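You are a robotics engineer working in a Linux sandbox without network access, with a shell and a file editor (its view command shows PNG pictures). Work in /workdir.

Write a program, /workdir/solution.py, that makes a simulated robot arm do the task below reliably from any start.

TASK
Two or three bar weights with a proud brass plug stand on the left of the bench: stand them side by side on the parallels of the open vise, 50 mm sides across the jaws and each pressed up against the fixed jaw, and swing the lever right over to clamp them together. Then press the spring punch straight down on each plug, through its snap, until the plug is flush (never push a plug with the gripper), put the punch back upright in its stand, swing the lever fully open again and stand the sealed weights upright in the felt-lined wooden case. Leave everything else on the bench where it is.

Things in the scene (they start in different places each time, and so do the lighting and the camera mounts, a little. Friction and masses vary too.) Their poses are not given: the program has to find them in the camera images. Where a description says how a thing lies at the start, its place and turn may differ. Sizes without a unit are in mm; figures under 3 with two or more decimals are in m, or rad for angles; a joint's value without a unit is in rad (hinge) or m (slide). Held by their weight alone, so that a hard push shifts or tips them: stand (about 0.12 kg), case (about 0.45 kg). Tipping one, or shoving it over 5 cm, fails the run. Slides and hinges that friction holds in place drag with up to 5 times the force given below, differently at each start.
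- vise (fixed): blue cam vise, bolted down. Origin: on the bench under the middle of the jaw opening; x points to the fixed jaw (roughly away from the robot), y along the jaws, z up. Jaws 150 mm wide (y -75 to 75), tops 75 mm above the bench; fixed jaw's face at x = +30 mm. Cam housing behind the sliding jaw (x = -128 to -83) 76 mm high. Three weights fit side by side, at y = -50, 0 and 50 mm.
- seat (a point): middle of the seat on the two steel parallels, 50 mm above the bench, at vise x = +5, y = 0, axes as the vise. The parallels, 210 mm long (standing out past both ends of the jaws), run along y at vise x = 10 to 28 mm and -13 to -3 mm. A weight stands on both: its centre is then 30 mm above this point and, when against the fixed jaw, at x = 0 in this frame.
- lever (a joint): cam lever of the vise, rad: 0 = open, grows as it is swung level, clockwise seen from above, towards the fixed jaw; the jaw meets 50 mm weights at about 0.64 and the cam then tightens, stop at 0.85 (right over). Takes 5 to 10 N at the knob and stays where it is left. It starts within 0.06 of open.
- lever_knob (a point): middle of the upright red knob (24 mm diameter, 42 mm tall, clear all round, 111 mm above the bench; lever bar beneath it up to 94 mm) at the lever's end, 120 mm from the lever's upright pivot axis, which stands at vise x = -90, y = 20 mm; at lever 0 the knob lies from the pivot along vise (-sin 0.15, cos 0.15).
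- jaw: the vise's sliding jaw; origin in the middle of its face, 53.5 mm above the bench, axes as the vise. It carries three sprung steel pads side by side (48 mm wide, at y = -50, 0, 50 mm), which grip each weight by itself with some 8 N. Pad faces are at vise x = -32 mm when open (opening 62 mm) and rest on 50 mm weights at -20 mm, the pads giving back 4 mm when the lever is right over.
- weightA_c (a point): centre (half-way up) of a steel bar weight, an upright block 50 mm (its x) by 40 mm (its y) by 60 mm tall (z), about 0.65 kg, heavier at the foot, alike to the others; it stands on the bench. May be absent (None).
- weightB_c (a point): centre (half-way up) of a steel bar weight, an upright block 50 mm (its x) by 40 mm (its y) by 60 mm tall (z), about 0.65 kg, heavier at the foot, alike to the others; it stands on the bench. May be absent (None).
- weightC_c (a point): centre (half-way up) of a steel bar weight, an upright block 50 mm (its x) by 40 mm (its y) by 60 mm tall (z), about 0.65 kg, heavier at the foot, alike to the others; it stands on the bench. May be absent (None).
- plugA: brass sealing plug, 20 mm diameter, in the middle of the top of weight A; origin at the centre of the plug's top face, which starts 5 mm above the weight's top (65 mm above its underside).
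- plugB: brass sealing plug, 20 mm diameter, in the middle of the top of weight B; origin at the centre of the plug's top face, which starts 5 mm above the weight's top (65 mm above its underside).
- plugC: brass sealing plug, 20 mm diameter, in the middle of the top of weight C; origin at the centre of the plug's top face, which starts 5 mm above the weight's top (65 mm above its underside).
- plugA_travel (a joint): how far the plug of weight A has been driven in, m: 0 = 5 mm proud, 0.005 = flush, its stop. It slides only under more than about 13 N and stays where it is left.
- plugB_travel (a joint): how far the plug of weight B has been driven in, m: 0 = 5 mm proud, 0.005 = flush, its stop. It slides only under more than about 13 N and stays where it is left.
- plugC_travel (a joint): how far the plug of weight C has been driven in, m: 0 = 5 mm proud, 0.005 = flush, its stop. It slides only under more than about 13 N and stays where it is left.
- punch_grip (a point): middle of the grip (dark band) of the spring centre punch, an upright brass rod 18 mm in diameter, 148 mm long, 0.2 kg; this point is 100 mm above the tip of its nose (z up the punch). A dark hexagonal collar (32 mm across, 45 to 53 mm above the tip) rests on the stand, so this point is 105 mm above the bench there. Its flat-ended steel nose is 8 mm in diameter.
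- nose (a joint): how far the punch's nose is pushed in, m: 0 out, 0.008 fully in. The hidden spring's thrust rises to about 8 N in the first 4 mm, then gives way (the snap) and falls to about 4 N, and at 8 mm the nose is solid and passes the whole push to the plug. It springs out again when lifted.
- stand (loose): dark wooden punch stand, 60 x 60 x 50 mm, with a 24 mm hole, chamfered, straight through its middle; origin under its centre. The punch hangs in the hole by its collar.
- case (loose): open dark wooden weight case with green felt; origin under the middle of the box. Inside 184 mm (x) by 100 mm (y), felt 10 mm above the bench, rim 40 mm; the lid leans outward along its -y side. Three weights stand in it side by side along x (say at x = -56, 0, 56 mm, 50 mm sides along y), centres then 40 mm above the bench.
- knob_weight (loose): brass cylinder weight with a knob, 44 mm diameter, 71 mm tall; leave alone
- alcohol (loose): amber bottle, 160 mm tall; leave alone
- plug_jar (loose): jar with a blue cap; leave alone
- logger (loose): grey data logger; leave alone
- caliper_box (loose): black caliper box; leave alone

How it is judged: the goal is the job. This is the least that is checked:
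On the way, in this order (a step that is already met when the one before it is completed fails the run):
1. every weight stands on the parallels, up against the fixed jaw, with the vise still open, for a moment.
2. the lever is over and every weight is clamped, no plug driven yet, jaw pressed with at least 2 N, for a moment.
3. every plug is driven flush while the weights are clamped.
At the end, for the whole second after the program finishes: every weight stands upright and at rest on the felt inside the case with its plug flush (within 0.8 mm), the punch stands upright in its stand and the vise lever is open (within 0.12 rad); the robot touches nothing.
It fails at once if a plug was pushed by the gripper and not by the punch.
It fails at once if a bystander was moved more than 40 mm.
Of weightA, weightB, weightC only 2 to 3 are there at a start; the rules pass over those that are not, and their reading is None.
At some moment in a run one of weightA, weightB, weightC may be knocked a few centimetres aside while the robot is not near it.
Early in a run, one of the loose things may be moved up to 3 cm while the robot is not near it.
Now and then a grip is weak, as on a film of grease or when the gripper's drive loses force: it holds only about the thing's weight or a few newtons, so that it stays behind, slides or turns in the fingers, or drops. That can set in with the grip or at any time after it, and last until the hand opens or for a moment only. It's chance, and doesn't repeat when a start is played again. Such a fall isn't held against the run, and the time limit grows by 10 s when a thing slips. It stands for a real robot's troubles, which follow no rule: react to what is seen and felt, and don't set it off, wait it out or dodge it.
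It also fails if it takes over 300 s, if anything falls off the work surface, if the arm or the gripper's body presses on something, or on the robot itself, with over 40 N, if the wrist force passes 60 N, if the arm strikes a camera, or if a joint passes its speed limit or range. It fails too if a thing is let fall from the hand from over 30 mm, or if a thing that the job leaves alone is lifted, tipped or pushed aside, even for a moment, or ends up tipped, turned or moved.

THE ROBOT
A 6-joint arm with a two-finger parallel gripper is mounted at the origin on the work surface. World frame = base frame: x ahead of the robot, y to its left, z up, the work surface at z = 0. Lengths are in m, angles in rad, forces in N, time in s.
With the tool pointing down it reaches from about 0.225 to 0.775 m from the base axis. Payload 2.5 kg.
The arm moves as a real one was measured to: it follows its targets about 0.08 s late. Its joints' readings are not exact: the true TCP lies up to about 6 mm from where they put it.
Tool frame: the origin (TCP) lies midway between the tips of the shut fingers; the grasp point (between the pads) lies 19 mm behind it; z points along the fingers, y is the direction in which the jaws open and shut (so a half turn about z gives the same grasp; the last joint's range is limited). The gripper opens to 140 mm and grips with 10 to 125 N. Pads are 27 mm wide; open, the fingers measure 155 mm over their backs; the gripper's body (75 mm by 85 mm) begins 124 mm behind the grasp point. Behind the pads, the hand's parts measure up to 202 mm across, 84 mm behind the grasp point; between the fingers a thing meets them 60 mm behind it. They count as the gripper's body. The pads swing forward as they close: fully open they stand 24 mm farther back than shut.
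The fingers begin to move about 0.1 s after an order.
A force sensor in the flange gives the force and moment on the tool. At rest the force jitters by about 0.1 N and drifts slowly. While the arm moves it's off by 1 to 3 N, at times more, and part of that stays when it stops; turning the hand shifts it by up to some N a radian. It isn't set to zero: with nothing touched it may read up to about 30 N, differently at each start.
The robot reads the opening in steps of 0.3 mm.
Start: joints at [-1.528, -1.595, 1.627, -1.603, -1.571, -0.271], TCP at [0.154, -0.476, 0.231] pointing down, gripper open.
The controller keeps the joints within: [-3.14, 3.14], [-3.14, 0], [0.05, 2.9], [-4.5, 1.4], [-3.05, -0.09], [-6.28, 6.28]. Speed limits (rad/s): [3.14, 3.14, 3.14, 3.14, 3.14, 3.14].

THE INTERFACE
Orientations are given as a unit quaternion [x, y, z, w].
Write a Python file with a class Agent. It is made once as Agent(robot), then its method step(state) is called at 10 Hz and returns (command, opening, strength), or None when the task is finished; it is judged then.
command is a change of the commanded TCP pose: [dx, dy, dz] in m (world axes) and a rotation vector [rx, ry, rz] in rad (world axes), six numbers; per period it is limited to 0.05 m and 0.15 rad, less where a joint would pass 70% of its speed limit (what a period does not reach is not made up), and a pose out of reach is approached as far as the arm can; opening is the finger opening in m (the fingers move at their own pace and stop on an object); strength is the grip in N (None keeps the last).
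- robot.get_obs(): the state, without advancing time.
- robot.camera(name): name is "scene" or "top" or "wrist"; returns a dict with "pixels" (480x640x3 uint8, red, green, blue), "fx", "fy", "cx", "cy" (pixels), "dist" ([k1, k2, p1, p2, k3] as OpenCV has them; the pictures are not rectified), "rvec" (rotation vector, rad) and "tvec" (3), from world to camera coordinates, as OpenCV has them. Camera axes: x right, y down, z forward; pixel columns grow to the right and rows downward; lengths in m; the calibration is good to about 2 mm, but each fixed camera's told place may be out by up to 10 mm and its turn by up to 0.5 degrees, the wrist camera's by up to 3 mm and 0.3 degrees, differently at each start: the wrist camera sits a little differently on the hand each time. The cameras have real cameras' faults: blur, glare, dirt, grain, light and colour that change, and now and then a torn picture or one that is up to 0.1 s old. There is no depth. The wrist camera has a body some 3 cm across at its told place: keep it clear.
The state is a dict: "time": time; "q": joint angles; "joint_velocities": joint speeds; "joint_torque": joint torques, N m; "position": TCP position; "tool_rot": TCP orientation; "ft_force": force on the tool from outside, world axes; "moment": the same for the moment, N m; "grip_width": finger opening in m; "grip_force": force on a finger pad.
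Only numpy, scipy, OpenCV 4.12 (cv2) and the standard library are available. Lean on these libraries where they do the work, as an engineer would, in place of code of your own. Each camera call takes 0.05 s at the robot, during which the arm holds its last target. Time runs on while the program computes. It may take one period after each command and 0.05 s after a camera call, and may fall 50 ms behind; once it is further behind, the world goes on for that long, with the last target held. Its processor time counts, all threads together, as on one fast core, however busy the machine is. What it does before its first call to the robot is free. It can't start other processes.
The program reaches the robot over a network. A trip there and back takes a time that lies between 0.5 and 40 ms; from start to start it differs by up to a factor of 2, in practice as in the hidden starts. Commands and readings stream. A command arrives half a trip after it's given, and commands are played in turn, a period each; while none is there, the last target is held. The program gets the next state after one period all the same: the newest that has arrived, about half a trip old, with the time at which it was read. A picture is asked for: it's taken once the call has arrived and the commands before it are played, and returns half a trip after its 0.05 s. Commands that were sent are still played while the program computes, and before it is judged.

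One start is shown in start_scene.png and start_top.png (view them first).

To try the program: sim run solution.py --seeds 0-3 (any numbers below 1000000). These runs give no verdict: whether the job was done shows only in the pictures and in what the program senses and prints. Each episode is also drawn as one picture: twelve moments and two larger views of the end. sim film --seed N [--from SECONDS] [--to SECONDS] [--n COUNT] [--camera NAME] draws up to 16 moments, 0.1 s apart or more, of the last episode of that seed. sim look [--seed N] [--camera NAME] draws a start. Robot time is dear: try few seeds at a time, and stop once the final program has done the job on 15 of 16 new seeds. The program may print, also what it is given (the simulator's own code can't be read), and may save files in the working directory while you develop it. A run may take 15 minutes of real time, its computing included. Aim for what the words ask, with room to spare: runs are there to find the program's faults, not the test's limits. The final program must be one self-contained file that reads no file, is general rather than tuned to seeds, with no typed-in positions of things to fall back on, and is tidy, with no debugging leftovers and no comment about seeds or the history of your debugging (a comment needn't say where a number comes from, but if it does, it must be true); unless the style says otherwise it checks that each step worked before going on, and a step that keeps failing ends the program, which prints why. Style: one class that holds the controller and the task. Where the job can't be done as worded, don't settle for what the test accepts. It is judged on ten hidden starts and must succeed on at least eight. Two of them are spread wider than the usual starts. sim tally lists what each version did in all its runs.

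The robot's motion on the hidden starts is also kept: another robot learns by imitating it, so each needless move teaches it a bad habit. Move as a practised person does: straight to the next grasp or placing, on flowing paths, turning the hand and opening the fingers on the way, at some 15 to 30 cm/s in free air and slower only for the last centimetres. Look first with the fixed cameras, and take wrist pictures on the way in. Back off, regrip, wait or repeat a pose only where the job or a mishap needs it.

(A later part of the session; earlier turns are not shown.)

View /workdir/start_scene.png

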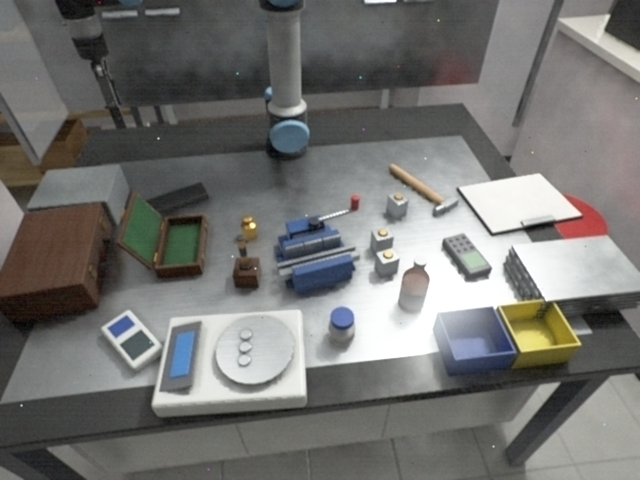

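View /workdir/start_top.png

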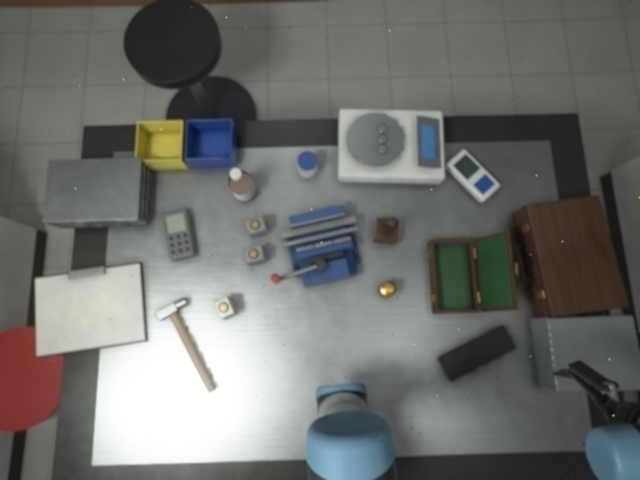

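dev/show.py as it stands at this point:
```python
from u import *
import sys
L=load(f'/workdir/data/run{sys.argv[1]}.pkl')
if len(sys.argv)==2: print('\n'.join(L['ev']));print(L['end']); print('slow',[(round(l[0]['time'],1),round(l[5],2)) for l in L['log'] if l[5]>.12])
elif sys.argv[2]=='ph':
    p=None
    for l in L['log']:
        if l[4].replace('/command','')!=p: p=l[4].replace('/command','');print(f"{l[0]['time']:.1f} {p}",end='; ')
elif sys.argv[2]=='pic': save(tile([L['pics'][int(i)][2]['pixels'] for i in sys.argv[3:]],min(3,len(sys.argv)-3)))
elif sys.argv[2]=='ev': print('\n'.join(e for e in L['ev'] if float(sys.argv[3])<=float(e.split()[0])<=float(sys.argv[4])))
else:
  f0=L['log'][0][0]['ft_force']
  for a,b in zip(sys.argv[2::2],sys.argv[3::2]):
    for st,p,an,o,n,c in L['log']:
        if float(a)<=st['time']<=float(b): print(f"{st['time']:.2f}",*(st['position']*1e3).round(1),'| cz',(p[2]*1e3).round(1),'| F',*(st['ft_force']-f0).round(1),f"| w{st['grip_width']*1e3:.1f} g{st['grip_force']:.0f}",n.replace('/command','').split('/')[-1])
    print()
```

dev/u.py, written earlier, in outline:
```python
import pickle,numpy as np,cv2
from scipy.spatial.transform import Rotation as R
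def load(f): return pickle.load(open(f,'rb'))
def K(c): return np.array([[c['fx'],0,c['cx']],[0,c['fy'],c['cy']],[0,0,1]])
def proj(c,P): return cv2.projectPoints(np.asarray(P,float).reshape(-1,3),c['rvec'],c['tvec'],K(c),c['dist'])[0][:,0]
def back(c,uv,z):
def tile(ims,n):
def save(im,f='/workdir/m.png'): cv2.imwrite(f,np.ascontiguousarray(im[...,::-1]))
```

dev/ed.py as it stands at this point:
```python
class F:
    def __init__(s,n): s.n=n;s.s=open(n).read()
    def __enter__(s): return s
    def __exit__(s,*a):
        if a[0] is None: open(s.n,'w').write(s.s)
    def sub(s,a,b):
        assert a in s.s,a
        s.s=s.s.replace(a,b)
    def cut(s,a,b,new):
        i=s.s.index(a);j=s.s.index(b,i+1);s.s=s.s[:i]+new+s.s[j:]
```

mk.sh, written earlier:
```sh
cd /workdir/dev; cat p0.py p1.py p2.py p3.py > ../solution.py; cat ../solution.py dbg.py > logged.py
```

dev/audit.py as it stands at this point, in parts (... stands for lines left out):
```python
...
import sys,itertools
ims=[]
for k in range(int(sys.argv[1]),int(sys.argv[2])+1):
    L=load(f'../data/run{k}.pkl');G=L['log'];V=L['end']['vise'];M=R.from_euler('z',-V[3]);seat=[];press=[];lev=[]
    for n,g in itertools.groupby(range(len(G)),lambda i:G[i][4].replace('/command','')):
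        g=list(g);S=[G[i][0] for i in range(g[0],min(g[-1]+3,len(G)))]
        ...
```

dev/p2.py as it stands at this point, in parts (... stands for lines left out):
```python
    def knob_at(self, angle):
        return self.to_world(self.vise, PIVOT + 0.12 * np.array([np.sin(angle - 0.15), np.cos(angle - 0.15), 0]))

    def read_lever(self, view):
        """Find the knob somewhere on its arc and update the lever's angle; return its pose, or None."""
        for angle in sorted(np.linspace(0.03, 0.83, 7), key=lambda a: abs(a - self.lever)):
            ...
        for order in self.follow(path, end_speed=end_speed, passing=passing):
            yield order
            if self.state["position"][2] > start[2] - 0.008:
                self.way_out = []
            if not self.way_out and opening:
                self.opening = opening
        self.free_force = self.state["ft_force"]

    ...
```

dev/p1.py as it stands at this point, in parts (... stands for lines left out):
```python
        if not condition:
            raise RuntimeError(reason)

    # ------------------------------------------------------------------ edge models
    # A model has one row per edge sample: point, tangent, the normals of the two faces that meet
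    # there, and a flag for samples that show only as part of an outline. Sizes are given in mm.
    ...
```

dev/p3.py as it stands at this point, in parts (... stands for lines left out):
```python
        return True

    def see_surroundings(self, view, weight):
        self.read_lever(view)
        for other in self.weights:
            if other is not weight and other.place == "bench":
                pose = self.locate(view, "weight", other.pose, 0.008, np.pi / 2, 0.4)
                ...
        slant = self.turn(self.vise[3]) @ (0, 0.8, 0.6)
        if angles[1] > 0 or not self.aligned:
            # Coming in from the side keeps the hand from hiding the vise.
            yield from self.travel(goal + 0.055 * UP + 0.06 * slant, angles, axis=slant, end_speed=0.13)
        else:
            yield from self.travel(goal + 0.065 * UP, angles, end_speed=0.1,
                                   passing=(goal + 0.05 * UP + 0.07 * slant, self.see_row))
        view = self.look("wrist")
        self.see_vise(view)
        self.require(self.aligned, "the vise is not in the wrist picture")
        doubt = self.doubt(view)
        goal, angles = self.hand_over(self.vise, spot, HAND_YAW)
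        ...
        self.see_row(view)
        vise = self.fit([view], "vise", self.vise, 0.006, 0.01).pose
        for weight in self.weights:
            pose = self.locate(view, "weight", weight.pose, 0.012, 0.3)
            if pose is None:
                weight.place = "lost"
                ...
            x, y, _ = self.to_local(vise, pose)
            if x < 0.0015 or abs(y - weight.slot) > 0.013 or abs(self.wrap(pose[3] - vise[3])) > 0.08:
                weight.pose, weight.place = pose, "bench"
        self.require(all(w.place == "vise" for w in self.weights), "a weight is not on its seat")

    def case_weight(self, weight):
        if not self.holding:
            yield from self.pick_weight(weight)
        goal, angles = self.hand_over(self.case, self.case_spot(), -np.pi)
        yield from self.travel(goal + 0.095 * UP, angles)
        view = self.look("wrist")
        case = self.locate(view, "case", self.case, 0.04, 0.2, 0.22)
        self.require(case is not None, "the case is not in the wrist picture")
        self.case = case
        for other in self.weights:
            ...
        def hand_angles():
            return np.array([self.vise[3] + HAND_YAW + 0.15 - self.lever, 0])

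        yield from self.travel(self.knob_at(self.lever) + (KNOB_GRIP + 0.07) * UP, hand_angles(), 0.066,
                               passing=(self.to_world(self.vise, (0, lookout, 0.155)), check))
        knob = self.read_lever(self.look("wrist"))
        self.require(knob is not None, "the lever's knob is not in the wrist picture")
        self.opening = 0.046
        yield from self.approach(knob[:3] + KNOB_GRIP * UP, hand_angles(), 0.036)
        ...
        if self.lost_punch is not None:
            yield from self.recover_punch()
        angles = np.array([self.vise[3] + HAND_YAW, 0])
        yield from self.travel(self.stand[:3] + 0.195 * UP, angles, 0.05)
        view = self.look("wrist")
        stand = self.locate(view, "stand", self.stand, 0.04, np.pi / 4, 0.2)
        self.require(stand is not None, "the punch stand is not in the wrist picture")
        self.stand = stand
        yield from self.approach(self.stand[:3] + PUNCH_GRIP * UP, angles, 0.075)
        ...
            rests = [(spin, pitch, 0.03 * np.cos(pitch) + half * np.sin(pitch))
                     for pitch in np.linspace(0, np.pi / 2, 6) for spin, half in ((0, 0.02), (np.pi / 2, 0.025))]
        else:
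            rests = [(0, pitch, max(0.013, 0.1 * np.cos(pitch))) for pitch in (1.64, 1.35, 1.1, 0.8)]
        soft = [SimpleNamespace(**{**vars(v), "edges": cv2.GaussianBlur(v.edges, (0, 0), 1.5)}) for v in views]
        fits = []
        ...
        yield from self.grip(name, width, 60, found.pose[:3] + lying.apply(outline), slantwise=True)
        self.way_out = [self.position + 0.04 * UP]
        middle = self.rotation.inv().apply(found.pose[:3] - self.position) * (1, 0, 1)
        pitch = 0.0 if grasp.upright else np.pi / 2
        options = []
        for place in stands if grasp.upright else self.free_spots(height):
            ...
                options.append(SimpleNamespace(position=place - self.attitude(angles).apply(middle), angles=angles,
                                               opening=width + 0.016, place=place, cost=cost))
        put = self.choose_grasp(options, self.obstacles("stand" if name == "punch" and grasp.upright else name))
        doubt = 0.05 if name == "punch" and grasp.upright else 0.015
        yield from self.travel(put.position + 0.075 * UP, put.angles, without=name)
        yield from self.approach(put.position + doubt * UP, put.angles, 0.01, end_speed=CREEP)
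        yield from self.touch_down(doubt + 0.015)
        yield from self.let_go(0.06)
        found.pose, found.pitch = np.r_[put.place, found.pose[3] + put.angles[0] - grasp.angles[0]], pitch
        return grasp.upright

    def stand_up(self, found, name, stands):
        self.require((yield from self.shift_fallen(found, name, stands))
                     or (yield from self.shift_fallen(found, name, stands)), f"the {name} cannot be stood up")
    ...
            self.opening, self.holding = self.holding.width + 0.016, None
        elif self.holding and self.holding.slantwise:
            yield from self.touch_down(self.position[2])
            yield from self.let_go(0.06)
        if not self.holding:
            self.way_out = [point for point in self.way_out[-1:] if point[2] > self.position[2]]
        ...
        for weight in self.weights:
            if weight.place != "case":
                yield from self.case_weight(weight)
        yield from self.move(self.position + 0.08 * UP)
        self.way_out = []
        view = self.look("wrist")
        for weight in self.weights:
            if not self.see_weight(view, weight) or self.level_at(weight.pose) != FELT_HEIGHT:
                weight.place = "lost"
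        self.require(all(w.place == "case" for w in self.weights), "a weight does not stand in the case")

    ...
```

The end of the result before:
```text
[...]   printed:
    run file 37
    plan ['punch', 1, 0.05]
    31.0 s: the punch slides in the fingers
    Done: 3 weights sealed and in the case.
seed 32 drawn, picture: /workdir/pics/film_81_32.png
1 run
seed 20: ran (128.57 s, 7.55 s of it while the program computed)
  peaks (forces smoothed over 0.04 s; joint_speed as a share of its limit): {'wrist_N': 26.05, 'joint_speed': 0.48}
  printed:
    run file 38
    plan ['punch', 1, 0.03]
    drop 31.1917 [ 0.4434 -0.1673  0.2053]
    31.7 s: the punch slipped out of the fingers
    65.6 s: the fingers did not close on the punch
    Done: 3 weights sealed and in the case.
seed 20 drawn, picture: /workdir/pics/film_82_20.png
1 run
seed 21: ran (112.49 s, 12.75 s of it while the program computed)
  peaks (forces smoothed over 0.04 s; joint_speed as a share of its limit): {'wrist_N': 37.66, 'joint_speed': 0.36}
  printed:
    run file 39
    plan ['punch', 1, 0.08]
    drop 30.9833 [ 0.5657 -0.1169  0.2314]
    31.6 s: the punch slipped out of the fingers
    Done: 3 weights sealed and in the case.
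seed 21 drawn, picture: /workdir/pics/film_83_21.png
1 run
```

```bash
cd /workdir/dev; for k in 19 32 37; do python3 show.py $k | grep pslide | head -1; done; python3 show.py 37 30.4 32.6 | cut -c1-80; python3 show.py 36 | grep -e knob -e 'wrist vise' | tail -22; python3 show.py 38 | grep -e fallen -e choice | sed 's/np.float..//g;s/array//g;s/namespace//;s/\(\.[0-9][0-9][0-9][0-9]\)[0-9]*/\1/g' | cut -c1-150; python3 -c "
from u import *
L=load('../data/run36.pkl');ims=[L['pics'][-1][2]['pixels']]
for k in (38,39): ims.append(load(f'../data/run{k}.pkl')['final'][0]['pixels'])
save(tile(ims,3))"
```

View /workdir/m.png

```text
33.7 pslide 25 0.037 -0.67468035 0.9936973 37
24.2 pslide 17 0.038 -0.573488 0.9895724 38
31.0 pslide 21 0.038 -0.43654343 0.91489035 38
30.40 671.9 -60.2 86.1 | cz 86.0 | F -0.1 0.1 0.4 | w16.4 g78 grip
30.50 671.9 -60.3 86.1 | cz 89.4 | F 0.0 0.6 0.7 | w16.4 g78 travel
30.67 671.6 -60.2 86.5 | cz 99.4 | F -0.3 1.0 -1.8 | w17.5 g14 travel
30.77 671.6 -60.2 90.6 | cz 116.2 | F -0.6 0.3 -0.8 | w17.8 g6 travel
30.87 671.6 -60.2 101.1 | cz 137.8 | F -0.3 0.8 -2.6 | w17.8 g5 travel
30.97 671.7 -60.2 118.1 | cz 137.8 | F -0.6 -0.9 -1.4 | w17.8 g4 pause
31.12 672.2 -60.4 138.0 | cz 137.8 | F -1.0 -0.0 0.5 | w17.2 g6 pause
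31.23 671.9 -60.3 138.0 | cz 137.8 | F -1.1 0.3 0.9 | w17.2 g6 pause
31.32 671.8 -60.3 137.9 | cz 137.8 | F -0.7 0.2 1.1 | w17.2 g6 release
31.49 671.8 -60.3 137.9 | cz 137.8 | F -0.8 0.3 0.9 | w17.2 g6 release
31.59 671.8 -60.2 137.8 | cz 134.9 | F -0.7 -0.3 0.2 | w25.3 g0 follow
31.69 671.9 -60.3 137.4 | cz 126.3 | F -0.6 0.4 1.0 | w25.3 g0 follow
31.79 672.0 -60.3 133.8 | cz 111.9 | F -0.6 0.3 1.6 | w25.3 g0 follow
31.89 672.1 -60.3 124.7 | cz 97.5 | F -0.2 -0.7 1.8 | w25.3 g0 follow
31.99 672.0 -60.3 110.9 | cz 88.9 | F -0.5 -1.5 0.2 | w25.3 g0 follow
32.09 671.7 -60.2 97.3 | cz 86.0 | F -0.5 -0.2 -0.9 | w25.3 g0 follow
32.19 671.6 -60.2 89.0 | cz 86.0 | F -0.2 -0.7 -0.0 | w25.3 g0 grip
32.29 671.6 -60.2 86.1 | cz 86.0 | F -0.7 0.0 -0.2 | w25.3 g0 grip
32.39 672.0 -60.3 86.2 | cz 86.0 | F -0.9 0.0 2.1 | w16.4 g78 grip
32.49 671.9 -60.2 86.2 | cz 89.4 | F -0.8 0.0 1.4 | w16.4 g78 travel

44.1 fit 20 wrist vise 0.47 0.79 [ 0.5313 -0.0481  0.      0.0001] [ 5.8 -4.9  0.  10.7]
52.2 fit 25 wrist vise 0.41 0.70 [ 0.5309 -0.05    0.      0.0013] [-0.4 -2.   0.  11.9]
55.7 fit 26 wrist knob 0.54 0.69 [0.4317 0.0954 0.     0.    ] [3.6 5.2 0.  0. ]
58.7 fit 29 wrist vise 0.38 0.93 [ 0.5314 -0.0476  0.     -0.0006] [ 0.5  2.5  0.  10. ]
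61.0 fit 30 wrist vise 0.37 0.94 [ 0.5313 -0.047   0.     -0.0024] [-0.2  0.5  0.   8.1]
61.7 fit 31 wrist knob 0.25 1.00 [0.4289 0.0931 0.     0.    ] [0.4 0.4 0.  0. ]
61.7 fit 31 wrist knob 0.21 1.00 [0.4302 0.093  0.     0.    ] [-14.3  -0.4   0.    0. ]
62.1 fit 32 wrist knob 0.29 1.00 [0.4291 0.093  0.     0.    ] [0.6 0.4 0.  0. ]
62.5 fit 33 wrist knob 0.29 1.00 [0.4291 0.0932 0.     0.    ] [0.6 0.6 0.  0. ]
62.5 fit 33 wrist knob 0.22 1.00 [0.4305 0.0932 0.     0.    ] [-14.1  -0.2   0.    0. ]
62.8 fit 34 wrist knob 0.29 1.00 [0.4291 0.093  0.     0.    ] [0.6 0.4 0.  0. ]
39.6 fallen 30 [ 0.4325 -0.2175  0.      0.    ] (pose=([ 0.4569, -0.193 ,  0.0144, -0.7661]), score=(0.3972), share=(1.0), spin=0, pitch=(1.7756)) 1.
39.6 choice (position=([ 0.4569, -0.193 ,  0.0144]), angles=([-2.3369,  0.4   ]), opening=0.03, side=1, upright=np.False_, cost=(12.1781), axis=([0.27
48.1 choice (position=([0.5068, 0.31  , 0.0055]), angles=([-1.0472,  0.1951]), opening=0.034, place=([0.5076, 0.3087, 0.013 ]), cost=(1.4034), axis=([
51.7 choice (position=([0.5076, 0.3087, 0.013 ]), angles=([-1.0472,  0.8   ]), opening=0.0419, side=1, upright=np.True_, cost=(-0.1233), axis=([-0.358
57.1 choice (position=([ 0.3962, -0.1876,  0.105 ]), angles=([-1.0472, -0.7708]), opening=0.034, place=([ 0.3975, -0.1899,  0.105 ]), cost=(0.0), axis
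73.2 fallen 40 [ 0.2725 -0.0925  0.      0.    ] (pose=([ 0.275 , -0.043 ,  0.0034, -0.1526]), score=(0.4291), share=(1.0), spin=0, pitch=(1.6133)) 1.
73.2 choice (position=([ 0.275 , -0.043 ,  0.0034]), angles=([-1.7234,  0.8   ]), opening=0.0419, side=1, upright=np.True_, cost=(-0.5338), axis=([0.1
80.7 choice (position=([ 0.3888, -0.1956,  0.1047]), angles=([-1.5708, -0.8134]), opening=0.034, place=([ 0.3888, -0.1895,  0.105 ]), cost=(0.1526), a
```

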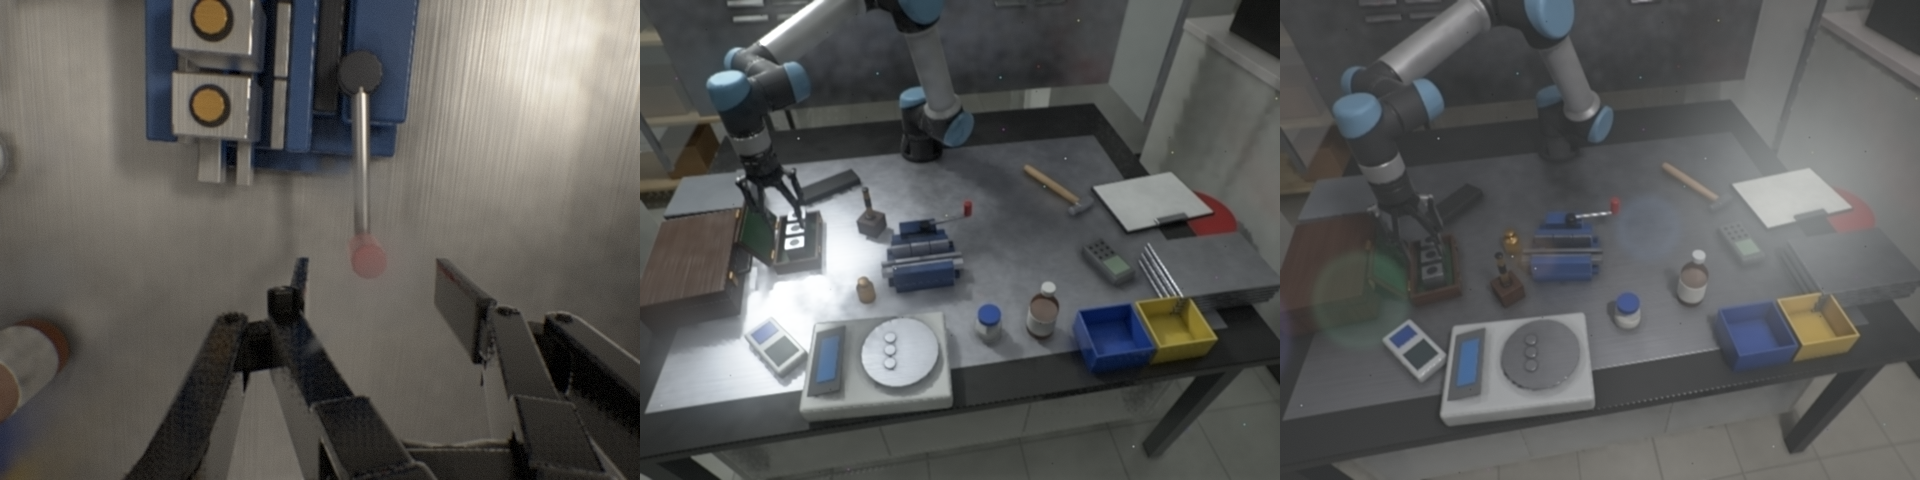

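```bash
cd /workdir/dev; python3 - <<'E'
from ed import F
with F('p1.py') as f:
    f.sub("        self.way_out = []\n","        self.way_out = []\n        self.sidestep = np.zeros(3)\n")
    f.sub('''    # ------------------------------------------------------------------ edge models''','''    def require_sight(self, condition, reason):
        """Like require, but the next try looks from another place, past any dirt or glare."""
        if condition:
            self.sidestep = np.zeros(3)
        else:
            self.sidestep = self.turn(2.2) @ (self.sidestep if self.sidestep.any() else (0.02, -0.015, 0))
            raise RuntimeError(reason)

    # ------------------------------------------------------------------ edge models''')
with F('p2.py') as f:
    f.cut("    def read_lever","    def align",'''    def read_lever(self, view, least):
        """Find the knob somewhere on its arc and update the lever's angle; return its pose, or None."""
        fits = []
        for angle in (self.lever, *np.linspace(0.03, 0.83, 7)):
            if all(f.score < 0.4 for f in fits):
                fits.append(self.fit([view], "knob", np.r_[self.knob_at(angle), 0], 0.01, 0))
        best = max(fits, key=lambda f: f.score)
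        if best.score < least:
            return None
        x, y, _ = self.to_local(self.vise, best.pose) - PIVOT
        self.lever = np.arctan2(x, y) + 0.15
        return best.pose

''')
with F('p3.py') as f:
    f.sub("        self.read_lever(view)\n","        self.read_lever(view, 0.4)\n")
    f.sub('self.read_lever(self.look("wrist"))','self.read_lever(self.look("wrist"), 0.24)')
    f.sub("self.require(knob is not None","self.require_sight(knob is not None")
    f.sub("self.require(case is not None","self.require_sight(case is not None")
    f.sub("self.require(stand is not None","self.require_sight(stand is not None")
    f.sub("self.require(self.aligned,","self.require_sight(self.aligned,")
    f.sub('self.require(all(w.place == ','self.require_sight(all(w.place == ')
    f.sub("goal + 0.06 * slant, angles","x") if False else None
    f.sub("yield from self.travel(goal + 0.055 * UP + 0.06 * slant, angles, axis=slant, end_speed=0.13)","yield from self.travel(goal + 0.055 * UP + 0.06 * slant + self.sidestep, angles, axis=slant)")
    f.sub("goal + 0.095 * UP, angles","goal + 0.095 * UP + self.sidestep, angles")
    f.sub("0.195 * UP, angles","0.195 * UP + self.sidestep, angles")
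    f.sub("self.position + 0.08 * UP)\n","self.position + (0.08 + 3 * abs(self.sidestep[1])) * UP)\n")
    f.cut("        yield from self.travel(self.knob_at","        knob = self.read_lever",'''        above = self.knob_at(self.lever) + (KNOB_GRIP + 0.07) * UP
        yield from self.travel(above + self.sidestep, hand_angles(), 0.066,
                               passing=(self.to_world(self.vise, (0, lookout, 0.155)) + self.sidestep, check))
''')
    f.sub('''        above = self.knob_at''','''        viewpoint = self.to_world(self.vise, (0, lookout, 0.155)) + self.sidestep
        if self.to_local(self.vise, self.position)[1] > 0.09:      # only after a failed try
            yield from self.travel(viewpoint + 0.02 * UP, (self.vise[3] + HAND_YAW, 0), 0.066, end_speed=0)
        above = self.knob_at''')
    f.sub('''0.066,
                               passing=(self.to_world(self.vise, (0, lookout, 0.155)) + self.sidestep, check))''','''0.066, passing=(viewpoint, check))''')
    f.sub('"weight", weight.pose, 0.012, 0.3)','"weight", weight.pose, 0.012, 0.3, 0.24)')
    f.sub("pitch = 0.0 if grasp.upright else np.pi / 2",'pitch = 0.0 if grasp.upright else LYING_PUNCH if name == "punch" else np.pi / 2')
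    f.sub("(1.64, 1.35","(LYING_PUNCH, 1.35")
    f.cut('''        doubt = 0.05 if name''',"        yield from self.let_go(0.06)\n        found.pose",'''        yield from self.travel(put.position + 0.075 * UP, put.angles, without=name)
        if name == "punch" and grasp.upright:
            yield from self.feel_for_hole(put.position)
        else:
            yield from self.approach(put.position + 0.012 * UP, put.angles, 0.01)
            yield from self.touch_down(0.03, speed=CREEP / 2)
''')
    f.sub("    def stand_up(",'''    def feel_for_hole(self, home):
        """Lower a punch that may hang askew into its stand, trying to either side where it lands on the top."""
        for aside in (0, 0.008, -0.008, 0.016, -0.016):
            above = home + 0.053 * UP + aside * self.turn(self.angles[0])[:, 0]
            yield from self.follow(self.line([self.position, np.r_[self.position[:2], above[2]], above], self.angles))
            yield from self.touch_down(0.068)
            if self.position[2] < home[2] + 0.03:
                return
        raise RuntimeError("the punch does not go into its stand")

    def stand_up(''')
with F('p0.py') as f:
    f.sub("TRIES =","LYING_PUNCH = 1.64          # its tilt from upright when it lies on collar and cap\nTRIES =")
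E
sh mk.sh; awk 'length>120{print FILENAME": "FNR": "length}' p?.py; cat p0.py; sed -n 1,50p p1.py; cat p3.py
```

```text
p3.py: 645: 122
"""Seal bar weights: clamp them in the vise, punch their plugs flush and stand them in the case.

Things are found by colour in the fixed cameras and located by fitting models of their edges, first
in those cameras and then in wrist pictures taken on the way in. Every placing ends by feel.
A pose is (x, y, z, yaw) of the point under the middle of a thing. The task is a generator that
yields one command per control period.
"""
from types import SimpleNamespace

import cv2
import numpy as np
from scipy.optimize import minimize
from scipy.spatial.transform import Rotation

MM = 0.001
UP = np.array([0.0, 0.0, 1.0])
FIXED = ("top", "scene")
REACH = (0.225, 0.775)
MAP_STEP = 0.0025

PERIOD = 0.1
SPEED = 0.28
ACCELERATION = 0.7
CREEP = 0.015
GIVE = 3e-5                 # m/N by which the hand yields without the joints showing it
TURN_RADIUS = 0.22          # a radian of hand turn takes as long as this much travel
LEAN_RADIUS = 0.55          # and a radian of lean as this much
HAND_YAW = -np.pi / 2       # relative to a thing: jaws along its x, wrist camera on its -y side
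CAMERA_MOUNT = np.array([0.073, -0.0247, -0.2242])      # the wrist camera as told, in the tool frame
CAMERA_AXES = np.array([[0, 1, 0], [-0.9759, 0, -0.2182], [-0.2182, 0, 0.9759]])

WEIGHT_OUTLINE = np.mgrid[-0.025:0.025:4j, -0.02:0.02:3j, 0:0.06:3j].reshape(3, -1).T
SEAT_HEIGHT = 0.05
FELT_HEIGHT = 0.01
VISE_SLOTS = (-0.05, 0.0, 0.05)
CASE_SLOTS = (-0.056, 0.0, 0.056)
PIVOT = np.array([-0.09, 0.02, 0.0])
LEVER_STOP = 0.85
WEIGHT_GRIP = 0.031         # heights of the TCP above what the thing stands on
KNOB_GRIP = 0.104
PUNCH_GRIP = 0.086
PUNCH_TIP = 0.081           # from the TCP down to the nose of the held punch
LYING_PUNCH = 1.64          # its tilt from upright when it lies on collar and cap
TRIES = 5


class Agent:
    def __init__(self, robot):
        cv2.setNumThreads(1)
        self.robot = robot
        self.models = self.build_models()
        self.grid = np.moveaxis(np.mgrid[0.1:0.9:MAP_STEP, -0.65:0.65:MAP_STEP], 0, -1)
        distance = np.linalg.norm(self.grid, axis=-1)
        self.in_reach = (distance > REACH[0]) & (distance < REACH[1] + 0.015)
        self.mount_error = {name: np.zeros(3) for name in (*FIXED, "wrist")}
        self.vise = self.case = self.stand = self.bottle = None
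        self.weights, self.long_shots = [], []
        self.lever = 0.03
        self.state = self.position = self.angles = self.rotation = self.free_force = None
        self.speed, self.opening, self.strength = 0.0, 0.07, 60.0
        self.holding, self.slide = None, 0.0
        self.way_out = []
        self.sidestep = np.zeros(3)
        self.aligned = self.calibrated = False
        self.first_views = self.parking = self.lost_punch = None
        self.script = self.run()

    def step(self, state):
        self.state = state
        try:
            return next(self.script, None)
        except RuntimeError as reason:
            print(f"Stopped: {reason}")
            return None

    @staticmethod
    def require(condition, reason):
        if not condition:
            raise RuntimeError(reason)

    def require_sight(self, condition, reason):
        """Like require, but the next try looks from another place, past any dirt or glare."""
        if condition:
            self.sidestep = np.zeros(3)
        else:
            self.sidestep = self.turn(2.2) @ (self.sidestep if self.sidestep.any() else (0.02, -0.015, 0))
            raise RuntimeError(reason)

    # ------------------------------------------------------------------ edge models
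    # A model has one row per edge sample: point, tangent, the normals of the two faces that meet
    # there, and a flag for samples that show only as part of an outline. Sizes are given in mm.

    @staticmethod
    def edge(a, b, face=UP, other=UP, pitch=8, outline=False):

    # ------------------------------------------------------------------ weights

    def plan_grasp(self, weight):
        """The cheapest grasp across the 50 mm side, leaning the hand where something is in its way."""
        options = []
        for half_turn in (0, np.pi):
            yaw = HAND_YAW + self.wrap(weight.pose[3] + half_turn, 2 * np.pi)
            for lean in (0.0, 0.25, 0.45, 0.62, 0.78):
                for aside in (0.0, 0.007):
                    for opening in (0.074, 0.064):
                        position = self.to_world(np.r_[weight.pose[:3], yaw],
                                                 (-aside, 0, WEIGHT_GRIP + 0.0135 * np.sin(lean)))
                        cost = (abs(yaw - self.angles[0]) + abs(yaw - HAND_YAW - self.vise[3]) + 2 * lean
                                + abs(lean - self.angles[1]) + 40 * aside - 30 * opening)
                        options.append(SimpleNamespace(position=position, angles=np.array([yaw, lean]),
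                                                       opening=opening, cost=cost))
        return self.choose_grasp(options, self.obstacles(weight))

    def choose_grasp(self, options, boxes):
        """The best of several hand poses, once lack of room and of reach are added to their costs."""
        best = None
        for option in sorted(options, key=lambda o: o.cost):
            if best and option.cost > best.cost:
                break
            option.axis = -self.attitude(option.angles).apply(UP)
            way_in = option.position + np.outer((0, 0.008, 0.03, 0.06, 0.1), option.axis)
            option.room = self.clearance(way_in, np.tile(option.angles, (5, 1)),
                                         self.hand_points(option.opening), boxes).min()
            wrist = np.linalg.norm((option.position + 0.4 * option.axis)[:2])
            option.cost += 6e4 * max(0.012 - option.room, 0) ** 2 + 1e3 * abs(wrist - np.clip(wrist, *REACH))
            if not best or option.cost < best.cost:
                best = option
        return best

    def plan_lift(self, weight):
        """The way out for a gripped weight: straight up, or first aside from under the lever."""
        if weight.pose[2] > 0:
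            return [self.position + 0.04 * UP]
        boxes, points = self.obstacles(weight), self.hand_points(self.holding.width)
        shifts = [np.zeros(3)] + [size * self.turn(a)[:, 0] for size in (0.01, 0.022, 0.036)
                                  for a in np.arange(8) * np.pi / 4]
        costs = []
        for shift in shifts:
            way = self.position + np.vstack([shift / 2 + 0.01 * UP, shift + np.outer(np.arange(1, 7) * 0.02, UP)])
            room = self.clearance(way, np.tile(self.angles, (len(way), 1)), points, boxes)
            costs.append(np.linalg.norm(shift) + 6 * max(0.01 - room.min(), 0))
            if costs[0] == 0:
                break
        shift = shifts[np.argmin(costs)]
        return [self.position + 0.008 * UP, self.position + shift + 0.014 * UP, self.position + shift + 0.036 * UP]

    def taken(self, pose, weight, within=0.02):
        return any(w is not weight and w.place != "lost" and np.linalg.norm(w.pose[:2] - pose[:2]) < within
                   for w in self.weights)

    def without_weights(self, view, but=None):
        """A picture with the plugs of the weights that are accounted for blanked."""
        view = SimpleNamespace(**{**vars(view), "edges": view.edges.copy()})
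        for weight in self.weights:
            if weight is not but and weight.place != "lost":
                ring = self.project(view, self.to_world(weight.pose, self.circle(22, 60)[:, :3]))
                cv2.fillConvexPoly(view.edges, ring.astype(np.int32), (0, 0))
        return view

    def seek_weight(self, view, weight, guess, span):
        """The best fit of an upright weight, other than the known ones, in a wide area."""
        rest = self.without_weights(view, weight)
        tiles = np.mgrid[-1:2, -1:2].reshape(2, -1).T * span * 2 / 3
        plug = max((self.fit([rest], "plug", guess + np.r_[tile, 0, 0], span / 3, 0, rounds=2) for tile in tiles),
                   key=lambda f: f.score)
        return self.fit([view], "weight", plug.pose, 0.003, np.pi / 2)

    def see_weight(self, view, weight):
        """Update a weight's pose from a wrist picture, allowing for a knock; say whether it was found."""
        found = self.fit([view], "weight", weight.pose, 0.008, 0.12)
        if found.score < 0.52:
            wide = self.seek_weight(view, weight, weight.pose, 0.09 if weight.place == "bench" else 0.045)
            found = max(found, wide, key=lambda f: f.score)
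        if found.score < 0.27 or self.taken(found.pose, weight):
            return False
        if not self.aligned and np.linalg.norm(found.pose[:2] - weight.pose[:2]) < 0.016:
            self.align(weight.pose.copy(), found.pose)
        weight.pose, weight.sure = found.pose, True
        return True

    def see_surroundings(self, view, weight):
        self.read_lever(view, 0.4)
        for other in self.weights:
            if other is not weight and other.place == "bench":
                pose = self.locate(view, "weight", other.pose, 0.008, np.pi / 2, 0.4)
                if pose is not None:
                    other.pose, other.sure = pose, True
        for guess in self.long_shots[:2 * (len(VISE_SLOTS) - len(self.weights))]:
            pose = self.locate(view, "weight", guess, 0.008, np.pi / 2, 0.45)
            if pose is not None:
                self.add_weight(pose, False)
        if self.bottle is not None and np.linalg.norm(self.bottle[:2] - weight.pose[:2]) < 0.18:
            pose = self.locate(view, "bottle", self.bottle, 0.035, 0, 0.4)
            if pose is not None:
                self.bottle = pose

    def pick_weight(self, weight):
        if weight.place == "lost":
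            yield from self.recover_weight(weight)
        grasp = self.plan_grasp(weight)
        for height in (0.1 if weight.place == "bench" else 0.07, 0.07):
            yield from self.travel(grasp.position + height * grasp.axis, grasp.angles, grasp.opening, grasp.axis)
            view = self.look("wrist")
            if self.in_jaws(weight):
                self.see_row(view)
            if not self.see_weight(view, weight):
                weight.place = "lost"
                raise RuntimeError("a weight is not where it was")
            self.see_surroundings(view, weight)
            planned, grasp = grasp, self.plan_grasp(weight)
            if (np.abs(grasp.angles - planned.angles).max() < 0.3
                    and np.linalg.norm(grasp.position - planned.position) < max(0.02, grasp.room)):
                break
        self.opening = grasp.opening
        if self.level_at(weight.pose) == SEAT_HEIGHT:
            # The closing fingers draw the weight off the fixed jaw, so that it lifts out freely.
            grasp.position -= self.turn(self.vise[3])[:, 0] * (self.to_local(self.vise, weight.pose)[0] - 0.002)
        yield from self.approach(grasp.position, grasp.angles, 0.042, grasp.axis)
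        yield from self.grip("weight", 0.05, 30, self.to_world(weight.pose, WEIGHT_OUTLINE))
        self.holding.foot = self.attitude(self.angles).inv().apply(weight.pose[:3] - self.position) * (1, 0, 1)
        self.note_grip()
        self.way_out = self.plan_lift(weight)
        weight.origin, weight.place = weight.place, "hand"

    def plug_in_hand(self, view, drops, span):
        """Where the held weight's plug ring shows in the tool frame, tried at several drops, or None."""
        foot = view.tcp + view.tool @ self.holding.foot
        best = max((self.fit([view], "plug", np.r_[foot - drop * UP, 0], span, 0) for drop in drops),
                   key=lambda f: f.score)
        return (best.pose[:3] + 0.06 * UP - view.tcp) @ view.tool if best.score > 0.45 else None

    def note_grip(self):
        """Note where the gripped weight shows. It lies midway between the fingers, which also
        gives the wrist camera's sideways error."""
        seen = self.plug_in_hand(self.look("wrist"), [0], 0.007)
        if seen is not None and not self.calibrated:
            self.mount_error["wrist"] -= CAMERA_AXES[:, 1] * seen[1]
            seen[1], self.calibrated = 0, True
        self.holding.seen = seen

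    def doubt(self, view):
        """From how high to feel for the support, as the held weight may have slid since it was gripped."""
        seen = self.plug_in_hand(view, (0, 0.01, 0.02), 0.006)
        if seen is None or self.holding.seen is None:
            return 0.026
        before, now = self.holding.seen - CAMERA_MOUNT, seen - CAMERA_MOUNT
        down = -UP @ view.tool
        across = np.cross((0, 1, 0), now) / np.linalg.norm(now)
        if abs(down @ across) < 0.2:        # seen from straight above, a slide shows only in the ring's size
            return 0.01 + max((now - before) @ down, 0)
        return 0.003 + min(1.2 * abs(before @ across / (down @ across)), 0.025)

    def hand_over(self, frame, spot, yaw):
        """TCP position and angles that put the held weight's foot on a spot of a frame."""
        angles = np.array([frame[3] + yaw, self.angles[1]])
        return self.to_world(frame, spot) - self.attitude(angles).apply(self.holding.foot), angles

    def let_go(self, rise):
        self.way_out = [self.position - rise * self.attitude(self.angles).apply(UP)]
        yield from self.release()

    def see_vise(self, view):
        """Update the vise, searching widely enough that one parallel cannot pass for the other."""
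        found = self.fit([view], "vise", self.vise, 0.028, 0.04)
        found.pose[3] = self.vise[3]        # pictures taken on the move are sheared; the fixed cameras' yaw is truer
        if found.score > 0.22 and not self.aligned:
            self.align(self.vise.copy(), found.pose)
            self.vise, self.aligned = found.pose, True
        elif found.score > (0.22 if np.linalg.norm(found.pose[:2] - self.vise[:2]) < 0.008 else 0.3):
            self.vise = found.pose
        self.see_row(view)

    def load_weight(self, weight):
        if not self.holding:
            yield from self.pick_weight(weight)
        spot = (0.0, weight.slot, SEAT_HEIGHT)
        goal, angles = self.hand_over(self.vise, spot, HAND_YAW)
        slant = self.turn(self.vise[3]) @ (0, 0.8, 0.6)
        if angles[1] > 0 or not self.aligned:
            # Coming in from the side keeps the hand from hiding the vise.
            yield from self.travel(goal + 0.055 * UP + 0.06 * slant + self.sidestep, angles, axis=slant)
        else:
            yield from self.travel(goal + 0.065 * UP, angles, end_speed=0.1,
                                   passing=(goal + 0.05 * UP + 0.07 * slant, self.see_row))
        view = self.look("wrist")
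        self.see_vise(view)
        self.require_sight(self.aligned, "the vise is not in the wrist picture")
        doubt = self.doubt(view)
        goal, angles = self.hand_over(self.vise, spot, HAND_YAW)
        forward, sideways, _ = self.turn(self.vise[3]).T
        # A neighbour that was knocked into this slot is eased back with the weight in hand.
< truncated lines 293-540 >
...    return -1.0
        lying = Rotation.from_euler("zxz", (found.spin, -found.pitch, found.pose[3]))
        inside = found.pose[:3] + 0.8 * lying.apply(WEIGHT_OUTLINE - 0.03 * UP)
        tints = np.array([self.brassiness(view, inside) for view in views])
        return -np.clip(np.percentile(tints, 70) - tints - 0.08, 0, 0.3).mean()

    def fit_fallen(self, views, name, guess):
        """Middle, spin and pitch of a fallen thing, tried on each level that it could rest on there."""
        x, y, _ = self.to_local(self.vise, guess)
        levels = [] if -0.11 < x < 0.045 and abs(y) < 0.065 else [0.0]
        if -0.15 < x < 0.08 and abs(y) < 0.125:
            levels += [0.02, 0.035] * len(levels) + [SEAT_HEIGHT, 0.063, 0.075, 0.11]
        x, y, _ = self.to_local(self.case, guess)
        if abs(x) < 0.12 and abs(y) < 0.08:
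            levels += [FELT_HEIGHT, 0.025, 0.04]
        model = self.models[f"fallen {name}"]
        if name == "weight":
            rests = [(spin, pitch, 0.03 * np.cos(pitch) + half * np.sin(pitch))
                     for pitch in np.linspace(0, np.pi / 2, 6) for spin, half in ((0, 0.02), (np.pi / 2, 0.025))]
        else:
            rests = [(0, pitch, max(0.013, 0.1 * np.cos(pitch))) for pitch in (LYING_PUNCH, 1.35, 1.1, 0.8)]
        soft = [SimpleNamespace(**{**vars(v), "edges": cv2.GaussianBlur(v.edges, (0, 0), 1.5)}) for v in views]
        fits = []
        for level in levels:
            for spin, pitch, height in rests:
                found = self.fit(soft, self.tipped(model, spin, pitch), np.r_[guess[:2], level + height, 0],
                                 0.03 if name == "weight" else 0.06, np.pi, pixels=4, rounds=2)
                found.spin, found.pitch = spin, pitch
                found.score += self.likeness(views, name, found)
                fits.append(found)

        def misfit(values, spin):
            tipped = self.tipped(model, spin, values[4])
            return -np.mean([self.match(view, tipped, values[:4], np.zeros((1, 2)))[0] for view in views])

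        fits = sorted(fits, key=lambda f: -f.score)[:8]
        for found in fits:
            start = np.r_[found.pose, found.pitch]
            simplex = np.vstack([start, start + np.diag([0.002, 0.002, 0.005, 0.05, 0.15])])
            result = minimize(misfit, start, (found.spin,), "Nelder-Mead",
                              options={"initial_simplex": simplex, "maxfev": 200})
            found.pose, found.pitch, found.score = result.x[:4], result.x[4], -result.fun
            found.score += self.likeness(views, name, found)
        return max(fits, key=lambda f: f.score)

    def find_fallen(self, name, near):
        for guess in (yield from self.changed_places(name, near)):
            views = []
            for offset in ((0.06, 0.0), (-0.09, 0.02), (-0.015, 0.11)):
                yield from self.travel(np.r_[guess[:2] + offset, 0.21], (HAND_YAW, 0), 0.14, end_speed=0)
                yield from self.pause(2)
                self.take_bearings()
                views.append(self.look("wrist"))
            for weight in self.weights:
                if weight.place != "lost":
                    other = self.fit(views, "weight", weight.pose, 0.04, np.pi / 2)
                    weight.pose = other.pose if other.score > 0.4 else weight.pose
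            found = self.fit_fallen([self.without_weights(view) for view in views], name, guess)
            if found.score > 0.31:
                return found
        raise RuntimeError(f"the {name} cannot be found")

    def shift_fallen(self, found, name, stands):
        """Grip a fallen thing slantwise at its middle and stand it with its middle at one of several points.

        Where the hand has no room to lean, the thing is only laid on a free part of the bench.
        Updates found, and says whether the thing now stands.
        """
        if name == "punch":
            width, height, outline = 0.018, 0.013, np.outer((-0.1, -0.075, -0.05, 0.048), UP)
        else:
            (width, height), outline = (0.04, 0.025) if found.spin else (0.05, 0.02), WEIGHT_OUTLINE - 0.03 * UP
        options = []
        for side in (1, -1):
            yaw = HAND_YAW + self.wrap(found.pose[3] + (side < 0) * np.pi, 2 * np.pi)
            for lean in np.linspace(-0.6, 1.0, 9):
                upright = found.pitch - lean < 1.1
                cost = abs(yaw - HAND_YAW) + 5 * abs(lean - found.pitch / 2) + 3 * (not upright)
                for rise, room in ((0, 0.024), (0, 0.012), (0.008, 0.012), (0.014, 0.012)):
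                    options.append(SimpleNamespace(
                        position=found.pose[:3] + rise * (name == "weight") * UP, angles=np.array([yaw, side * lean]),
                        opening=width + room, side=side, upright=upright, cost=cost + 100 * rise - 30 * room))
        grasp = self.choose_grasp(options, self.obstacles(name))
        self.require(grasp.room > -0.004, f"there is no room to grip the fallen {name}")
        yield from self.travel(grasp.position + 0.07 * grasp.axis, grasp.angles, grasp.opening, grasp.axis, name)
        yield from self.approach(grasp.position + 0.007 * UP, grasp.angles, 0.04, grasp.axis)
        yield from self.touch_down(0.02 if name == "punch" else 0.009, 0.0005, CREEP / 3)
        lying = Rotation.from_euler("zxz", (found.spin, -found.pitch, found.pose[3]))
        yield from self.grip(name, width, 60, found.pose[:3] + lying.apply(outline), slantwise=True)
        self.way_out = [self.position + 0.04 * UP]
        middle = self.rotation.inv().apply(found.pose[:3] - self.position) * (1, 0, 1)
        pitch = 0.0 if grasp.upright else LYING_PUNCH if name == "punch" else np.pi / 2
        options = []
        for place in stands if grasp.upright else self.free_spots(height):
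            for yaw in HAND_YAW + np.linspace(-np.pi, np.pi, 13):
                angles = np.array([yaw, grasp.angles[1] + grasp.side * (pitch - found.pitch)])
                cost = abs(yaw - self.angles[0])
                if not grasp.upright:       # lay it square to the arm, where the hand can lean either way
                    heading = found.pose[3] + yaw - grasp.angles[0]
                    cost += 5 * abs(self.wrap(heading - np.arctan2(place[1], place[0]), 2 * np.pi))
                options.append(SimpleNamespace(position=place - self.attitude(angles).apply(middle), angles=angles,
                                               opening=width + 0.016, place=place, cost=cost))
        put = self.choose_grasp(options, self.obstacles("stand" if name == "punch" and grasp.upright else name))
        yield from self.travel(put.position + 0.075 * UP, put.angles, without=name)
        if name == "punch" and grasp.upright:
            yield from self.feel_for_hole(put.position)
        else:
            yield from self.approach(put.position + 0.012 * UP, put.angles, 0.01)
            yield from self.touch_down(0.03, speed=CREEP / 2)
        yield from self.let_go(0.06)
        found.pose, found.pitch = np.r_[put.place, found.pose[3] + put.angles[0] - grasp.angles[0]], pitch
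        return grasp.upright

    def feel_for_hole(self, home):
        """Lower a punch that may hang askew into its stand, trying to either side where it lands on the top."""
        for aside in (0, 0.008, -0.008, 0.016, -0.016):
            above = home + 0.053 * UP + aside * self.turn(self.angles[0])[:, 0]
            yield from self.follow(self.line([self.position, np.r_[self.position[:2], above[2]], above], self.angles))
            yield from self.touch_down(0.068)
            if self.position[2] < home[2] + 0.03:
                return
        raise RuntimeError("the punch does not go into its stand")

    def stand_up(self, found, name, stands):
        self.require((yield from self.shift_fallen(found, name, stands))
                     or (yield from self.shift_fallen(found, name, stands)), f"the {name} cannot be stood up")

    def free_spots(self, height):
        """Points above the places that weights have been taken from."""
        spots = [w.start[:3] + height * UP for w in self.weights if not self.taken(w.start, None, 0.055)]
        self.require(spots, "no free place is known on the bench")
        return spots

    def recover_weight(self, weight):
        yield from self.travel(np.r_[weight.pose[:2], 0.19] - 0.05 * self.turn(self.angles[0])[:, 0],
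                               (self.angles[0], 0), 0.1, end_speed=0)
        yield from self.pause(1)
        view = self.look("wrist")
        for level in (0.0, FELT_HEIGHT, SEAT_HEIGHT):
            found = self.seek_weight(view, weight, np.r_[weight.pose[:2], level, 0], 0.12)
            if found.score > 0.44 and self.level_at(found.pose) == level and not self.taken(found.pose, weight):
                weight.pose, weight.place = found.pose, "bench"
                return
        found = yield from self.find_fallen("weight", weight.pose)
        if abs(found.pitch) > 0.1:
            weight.pose = found.pose
            yield from self.stand_up(found, "weight", self.free_spots(0.03))
        weight.pose, weight.place = found.pose + (0, 0, -0.03, found.spin), "bench"
        if abs(weight.pose[2] - self.level_at(weight.pose)) < 0.008:
            weight.pose[2] = self.level_at(weight.pose)

    def level_at(self, pose):
        """The height at which a weight can stand firmly at a place (NaN where it cannot)."""
        x, y, _ = self.to_local(self.vise, pose)
        if -0.145 < x < 0.08 and abs(y) < 0.12:
            return SEAT_HEIGHT if abs(x) < 0.012 else np.nan
        x, y, _ = self.to_local(self.case, pose)
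        if abs(x) < 0.118 and abs(y) < 0.076:
            return FELT_HEIGHT if abs(x) < 0.075 and abs(y) < 0.033 else np.nan
        return 0.0

    def recover_punch(self):
        found = yield from self.find_fallen("punch", self.lost_punch)
        self.lost_punch = found.pose
        yield from self.stand_up(found, "punch", [self.stand[:3] + 0.105 * UP])
        self.lost_punch = None

    def regroup(self):
        """After a failed step: open fingers that hold nothing, and note what was lost."""
        if self.load_gone():
            here = np.r_[self.state["position"][:2], 0, 0]
            if self.holding.name == "punch" and not (self.over_stand() and self.position[2] < 0.16):
                self.lost_punch = here
            for weight in self.weights:
                if weight.place == "hand" and np.linalg.norm(here[:2] - weight.pose[:2]) < 0.02:
                    weight.place = weight.origin
                elif weight.place == "hand":
                    weight.pose, weight.place = here, "lost"
            self.opening, self.holding = self.holding.width + 0.016, None
        elif self.holding and self.holding.slantwise:
            yield from self.touch_down(self.position[2])
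            yield from self.let_go(0.06)
        if not self.holding:
            self.way_out = [point for point in self.way_out[-1:] if point[2] > self.position[2]]
        yield from self.pause(3)
        self.check_bearings()

    def attempt(self, step):
        for count in range(TRIES):
            try:
                if count:
                    yield from self.regroup()
                return (yield from step())
            except RuntimeError as reason:
                print(f"{self.state['time']:.1f} s: {reason}")
        raise RuntimeError(f"'{step.__name__}' failed {TRIES} times, for the reasons above")

    # ------------------------------------------------------------------ the job

    def next_to_load(self):
        """A weight already begun with, else one that needs a leaning hand (while the vise has room), else the nearest."""
        def rank(weight):
            if weight.slot is not None:
                seat = self.to_world(self.vise, (0.005, weight.slot, 0))
                return -3000 if weight.place == "hand" else -1000 if self.taken(seat, weight, 0.044) else -2000
            grasp = self.plan_grasp(weight)
            return grasp.cost - 7 * grasp.angles[1] + 1000 * (not weight.sure)

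        self.weights = [w for w in self.weights if w.sure or w.place != "lost"]
        weight = min((w for w in self.weights if w.place != "vise"), key=rank, default=None)
        if weight and weight.slot is None:
            weight.slot = next(slot for slot in VISE_SLOTS if all(w.slot != slot for w in self.weights))
        return weight

    def clamp_weights(self):
        while weight := self.next_to_load():
            yield from self.load_weight(weight)
        self.weights.sort(key=lambda w: w.slot)
        yield from self.swing_lever(LEVER_STOP, self.check_seating, self.weights[-1].slot + 0.02)

    def check_plugs(self, view):
        """A flush plug shows dark in its ring; one that still stands proud shows brass."""
        self.see_row(view)
        ring = self.circle(1, 0)[:, :3]
        for weight in self.weights:
            plug, steel = (np.median(self.brassiness(view, weight.pose[:3] + 0.061 * UP + radius * ring))
                           for radius in (5, 17))
            weight.sealed = plug - steel < 0.2
        self.require(all(w.sealed for w in self.weights), "a plug still stands proud")

    def seal_weights(self):
        if self.holding and self.over_stand() and not all(w.sealed for w in self.weights):
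            yield from self.lower_punch()
            yield from self.regrip_punch(self.stand[:3] + PUNCH_GRIP * UP)
        for weight in self.weights:
            if not weight.sealed:
                if not self.holding:
                    yield from self.take_punch()
                yield from self.seal_plug(weight)
        if self.holding:
            yield from self.return_punch()
        elif self.lost_punch is not None:
            yield from self.recover_punch()
        yield from self.swing_lever(0.0, self.check_plugs, self.weights[-1].slot + 0.045)

    def pack_weights(self):
        for weight in self.weights:
            if weight.place != "case":
                yield from self.case_weight(weight)
        yield from self.move(self.position + (0.08 + 3 * abs(self.sidestep[1])) * UP)
        self.way_out = []
        view = self.look("wrist")
        for weight in self.weights:
            if not self.see_weight(view, weight) or self.level_at(weight.pose) != FELT_HEIGHT:
                weight.place = "lost"
        self.require_sight(all(w.place == "case" for w in self.weights), "a weight does not stand in the case")

    def run(self):
        self.take_bearings()
        heading = self.rotation.apply((1, 0, 0))
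        self.angles = np.array([np.arctan2(heading[1], heading[0]), 0.0])
        self.parking = np.r_[self.position, self.angles]
        self.free_force = self.state["ft_force"]
        self.survey()
        for step in (self.clamp_weights, self.seal_weights, self.pack_weights):
            yield from self.attempt(step)
        print(f"Done: {len(self.weights)} weights sealed and in the case.")
```

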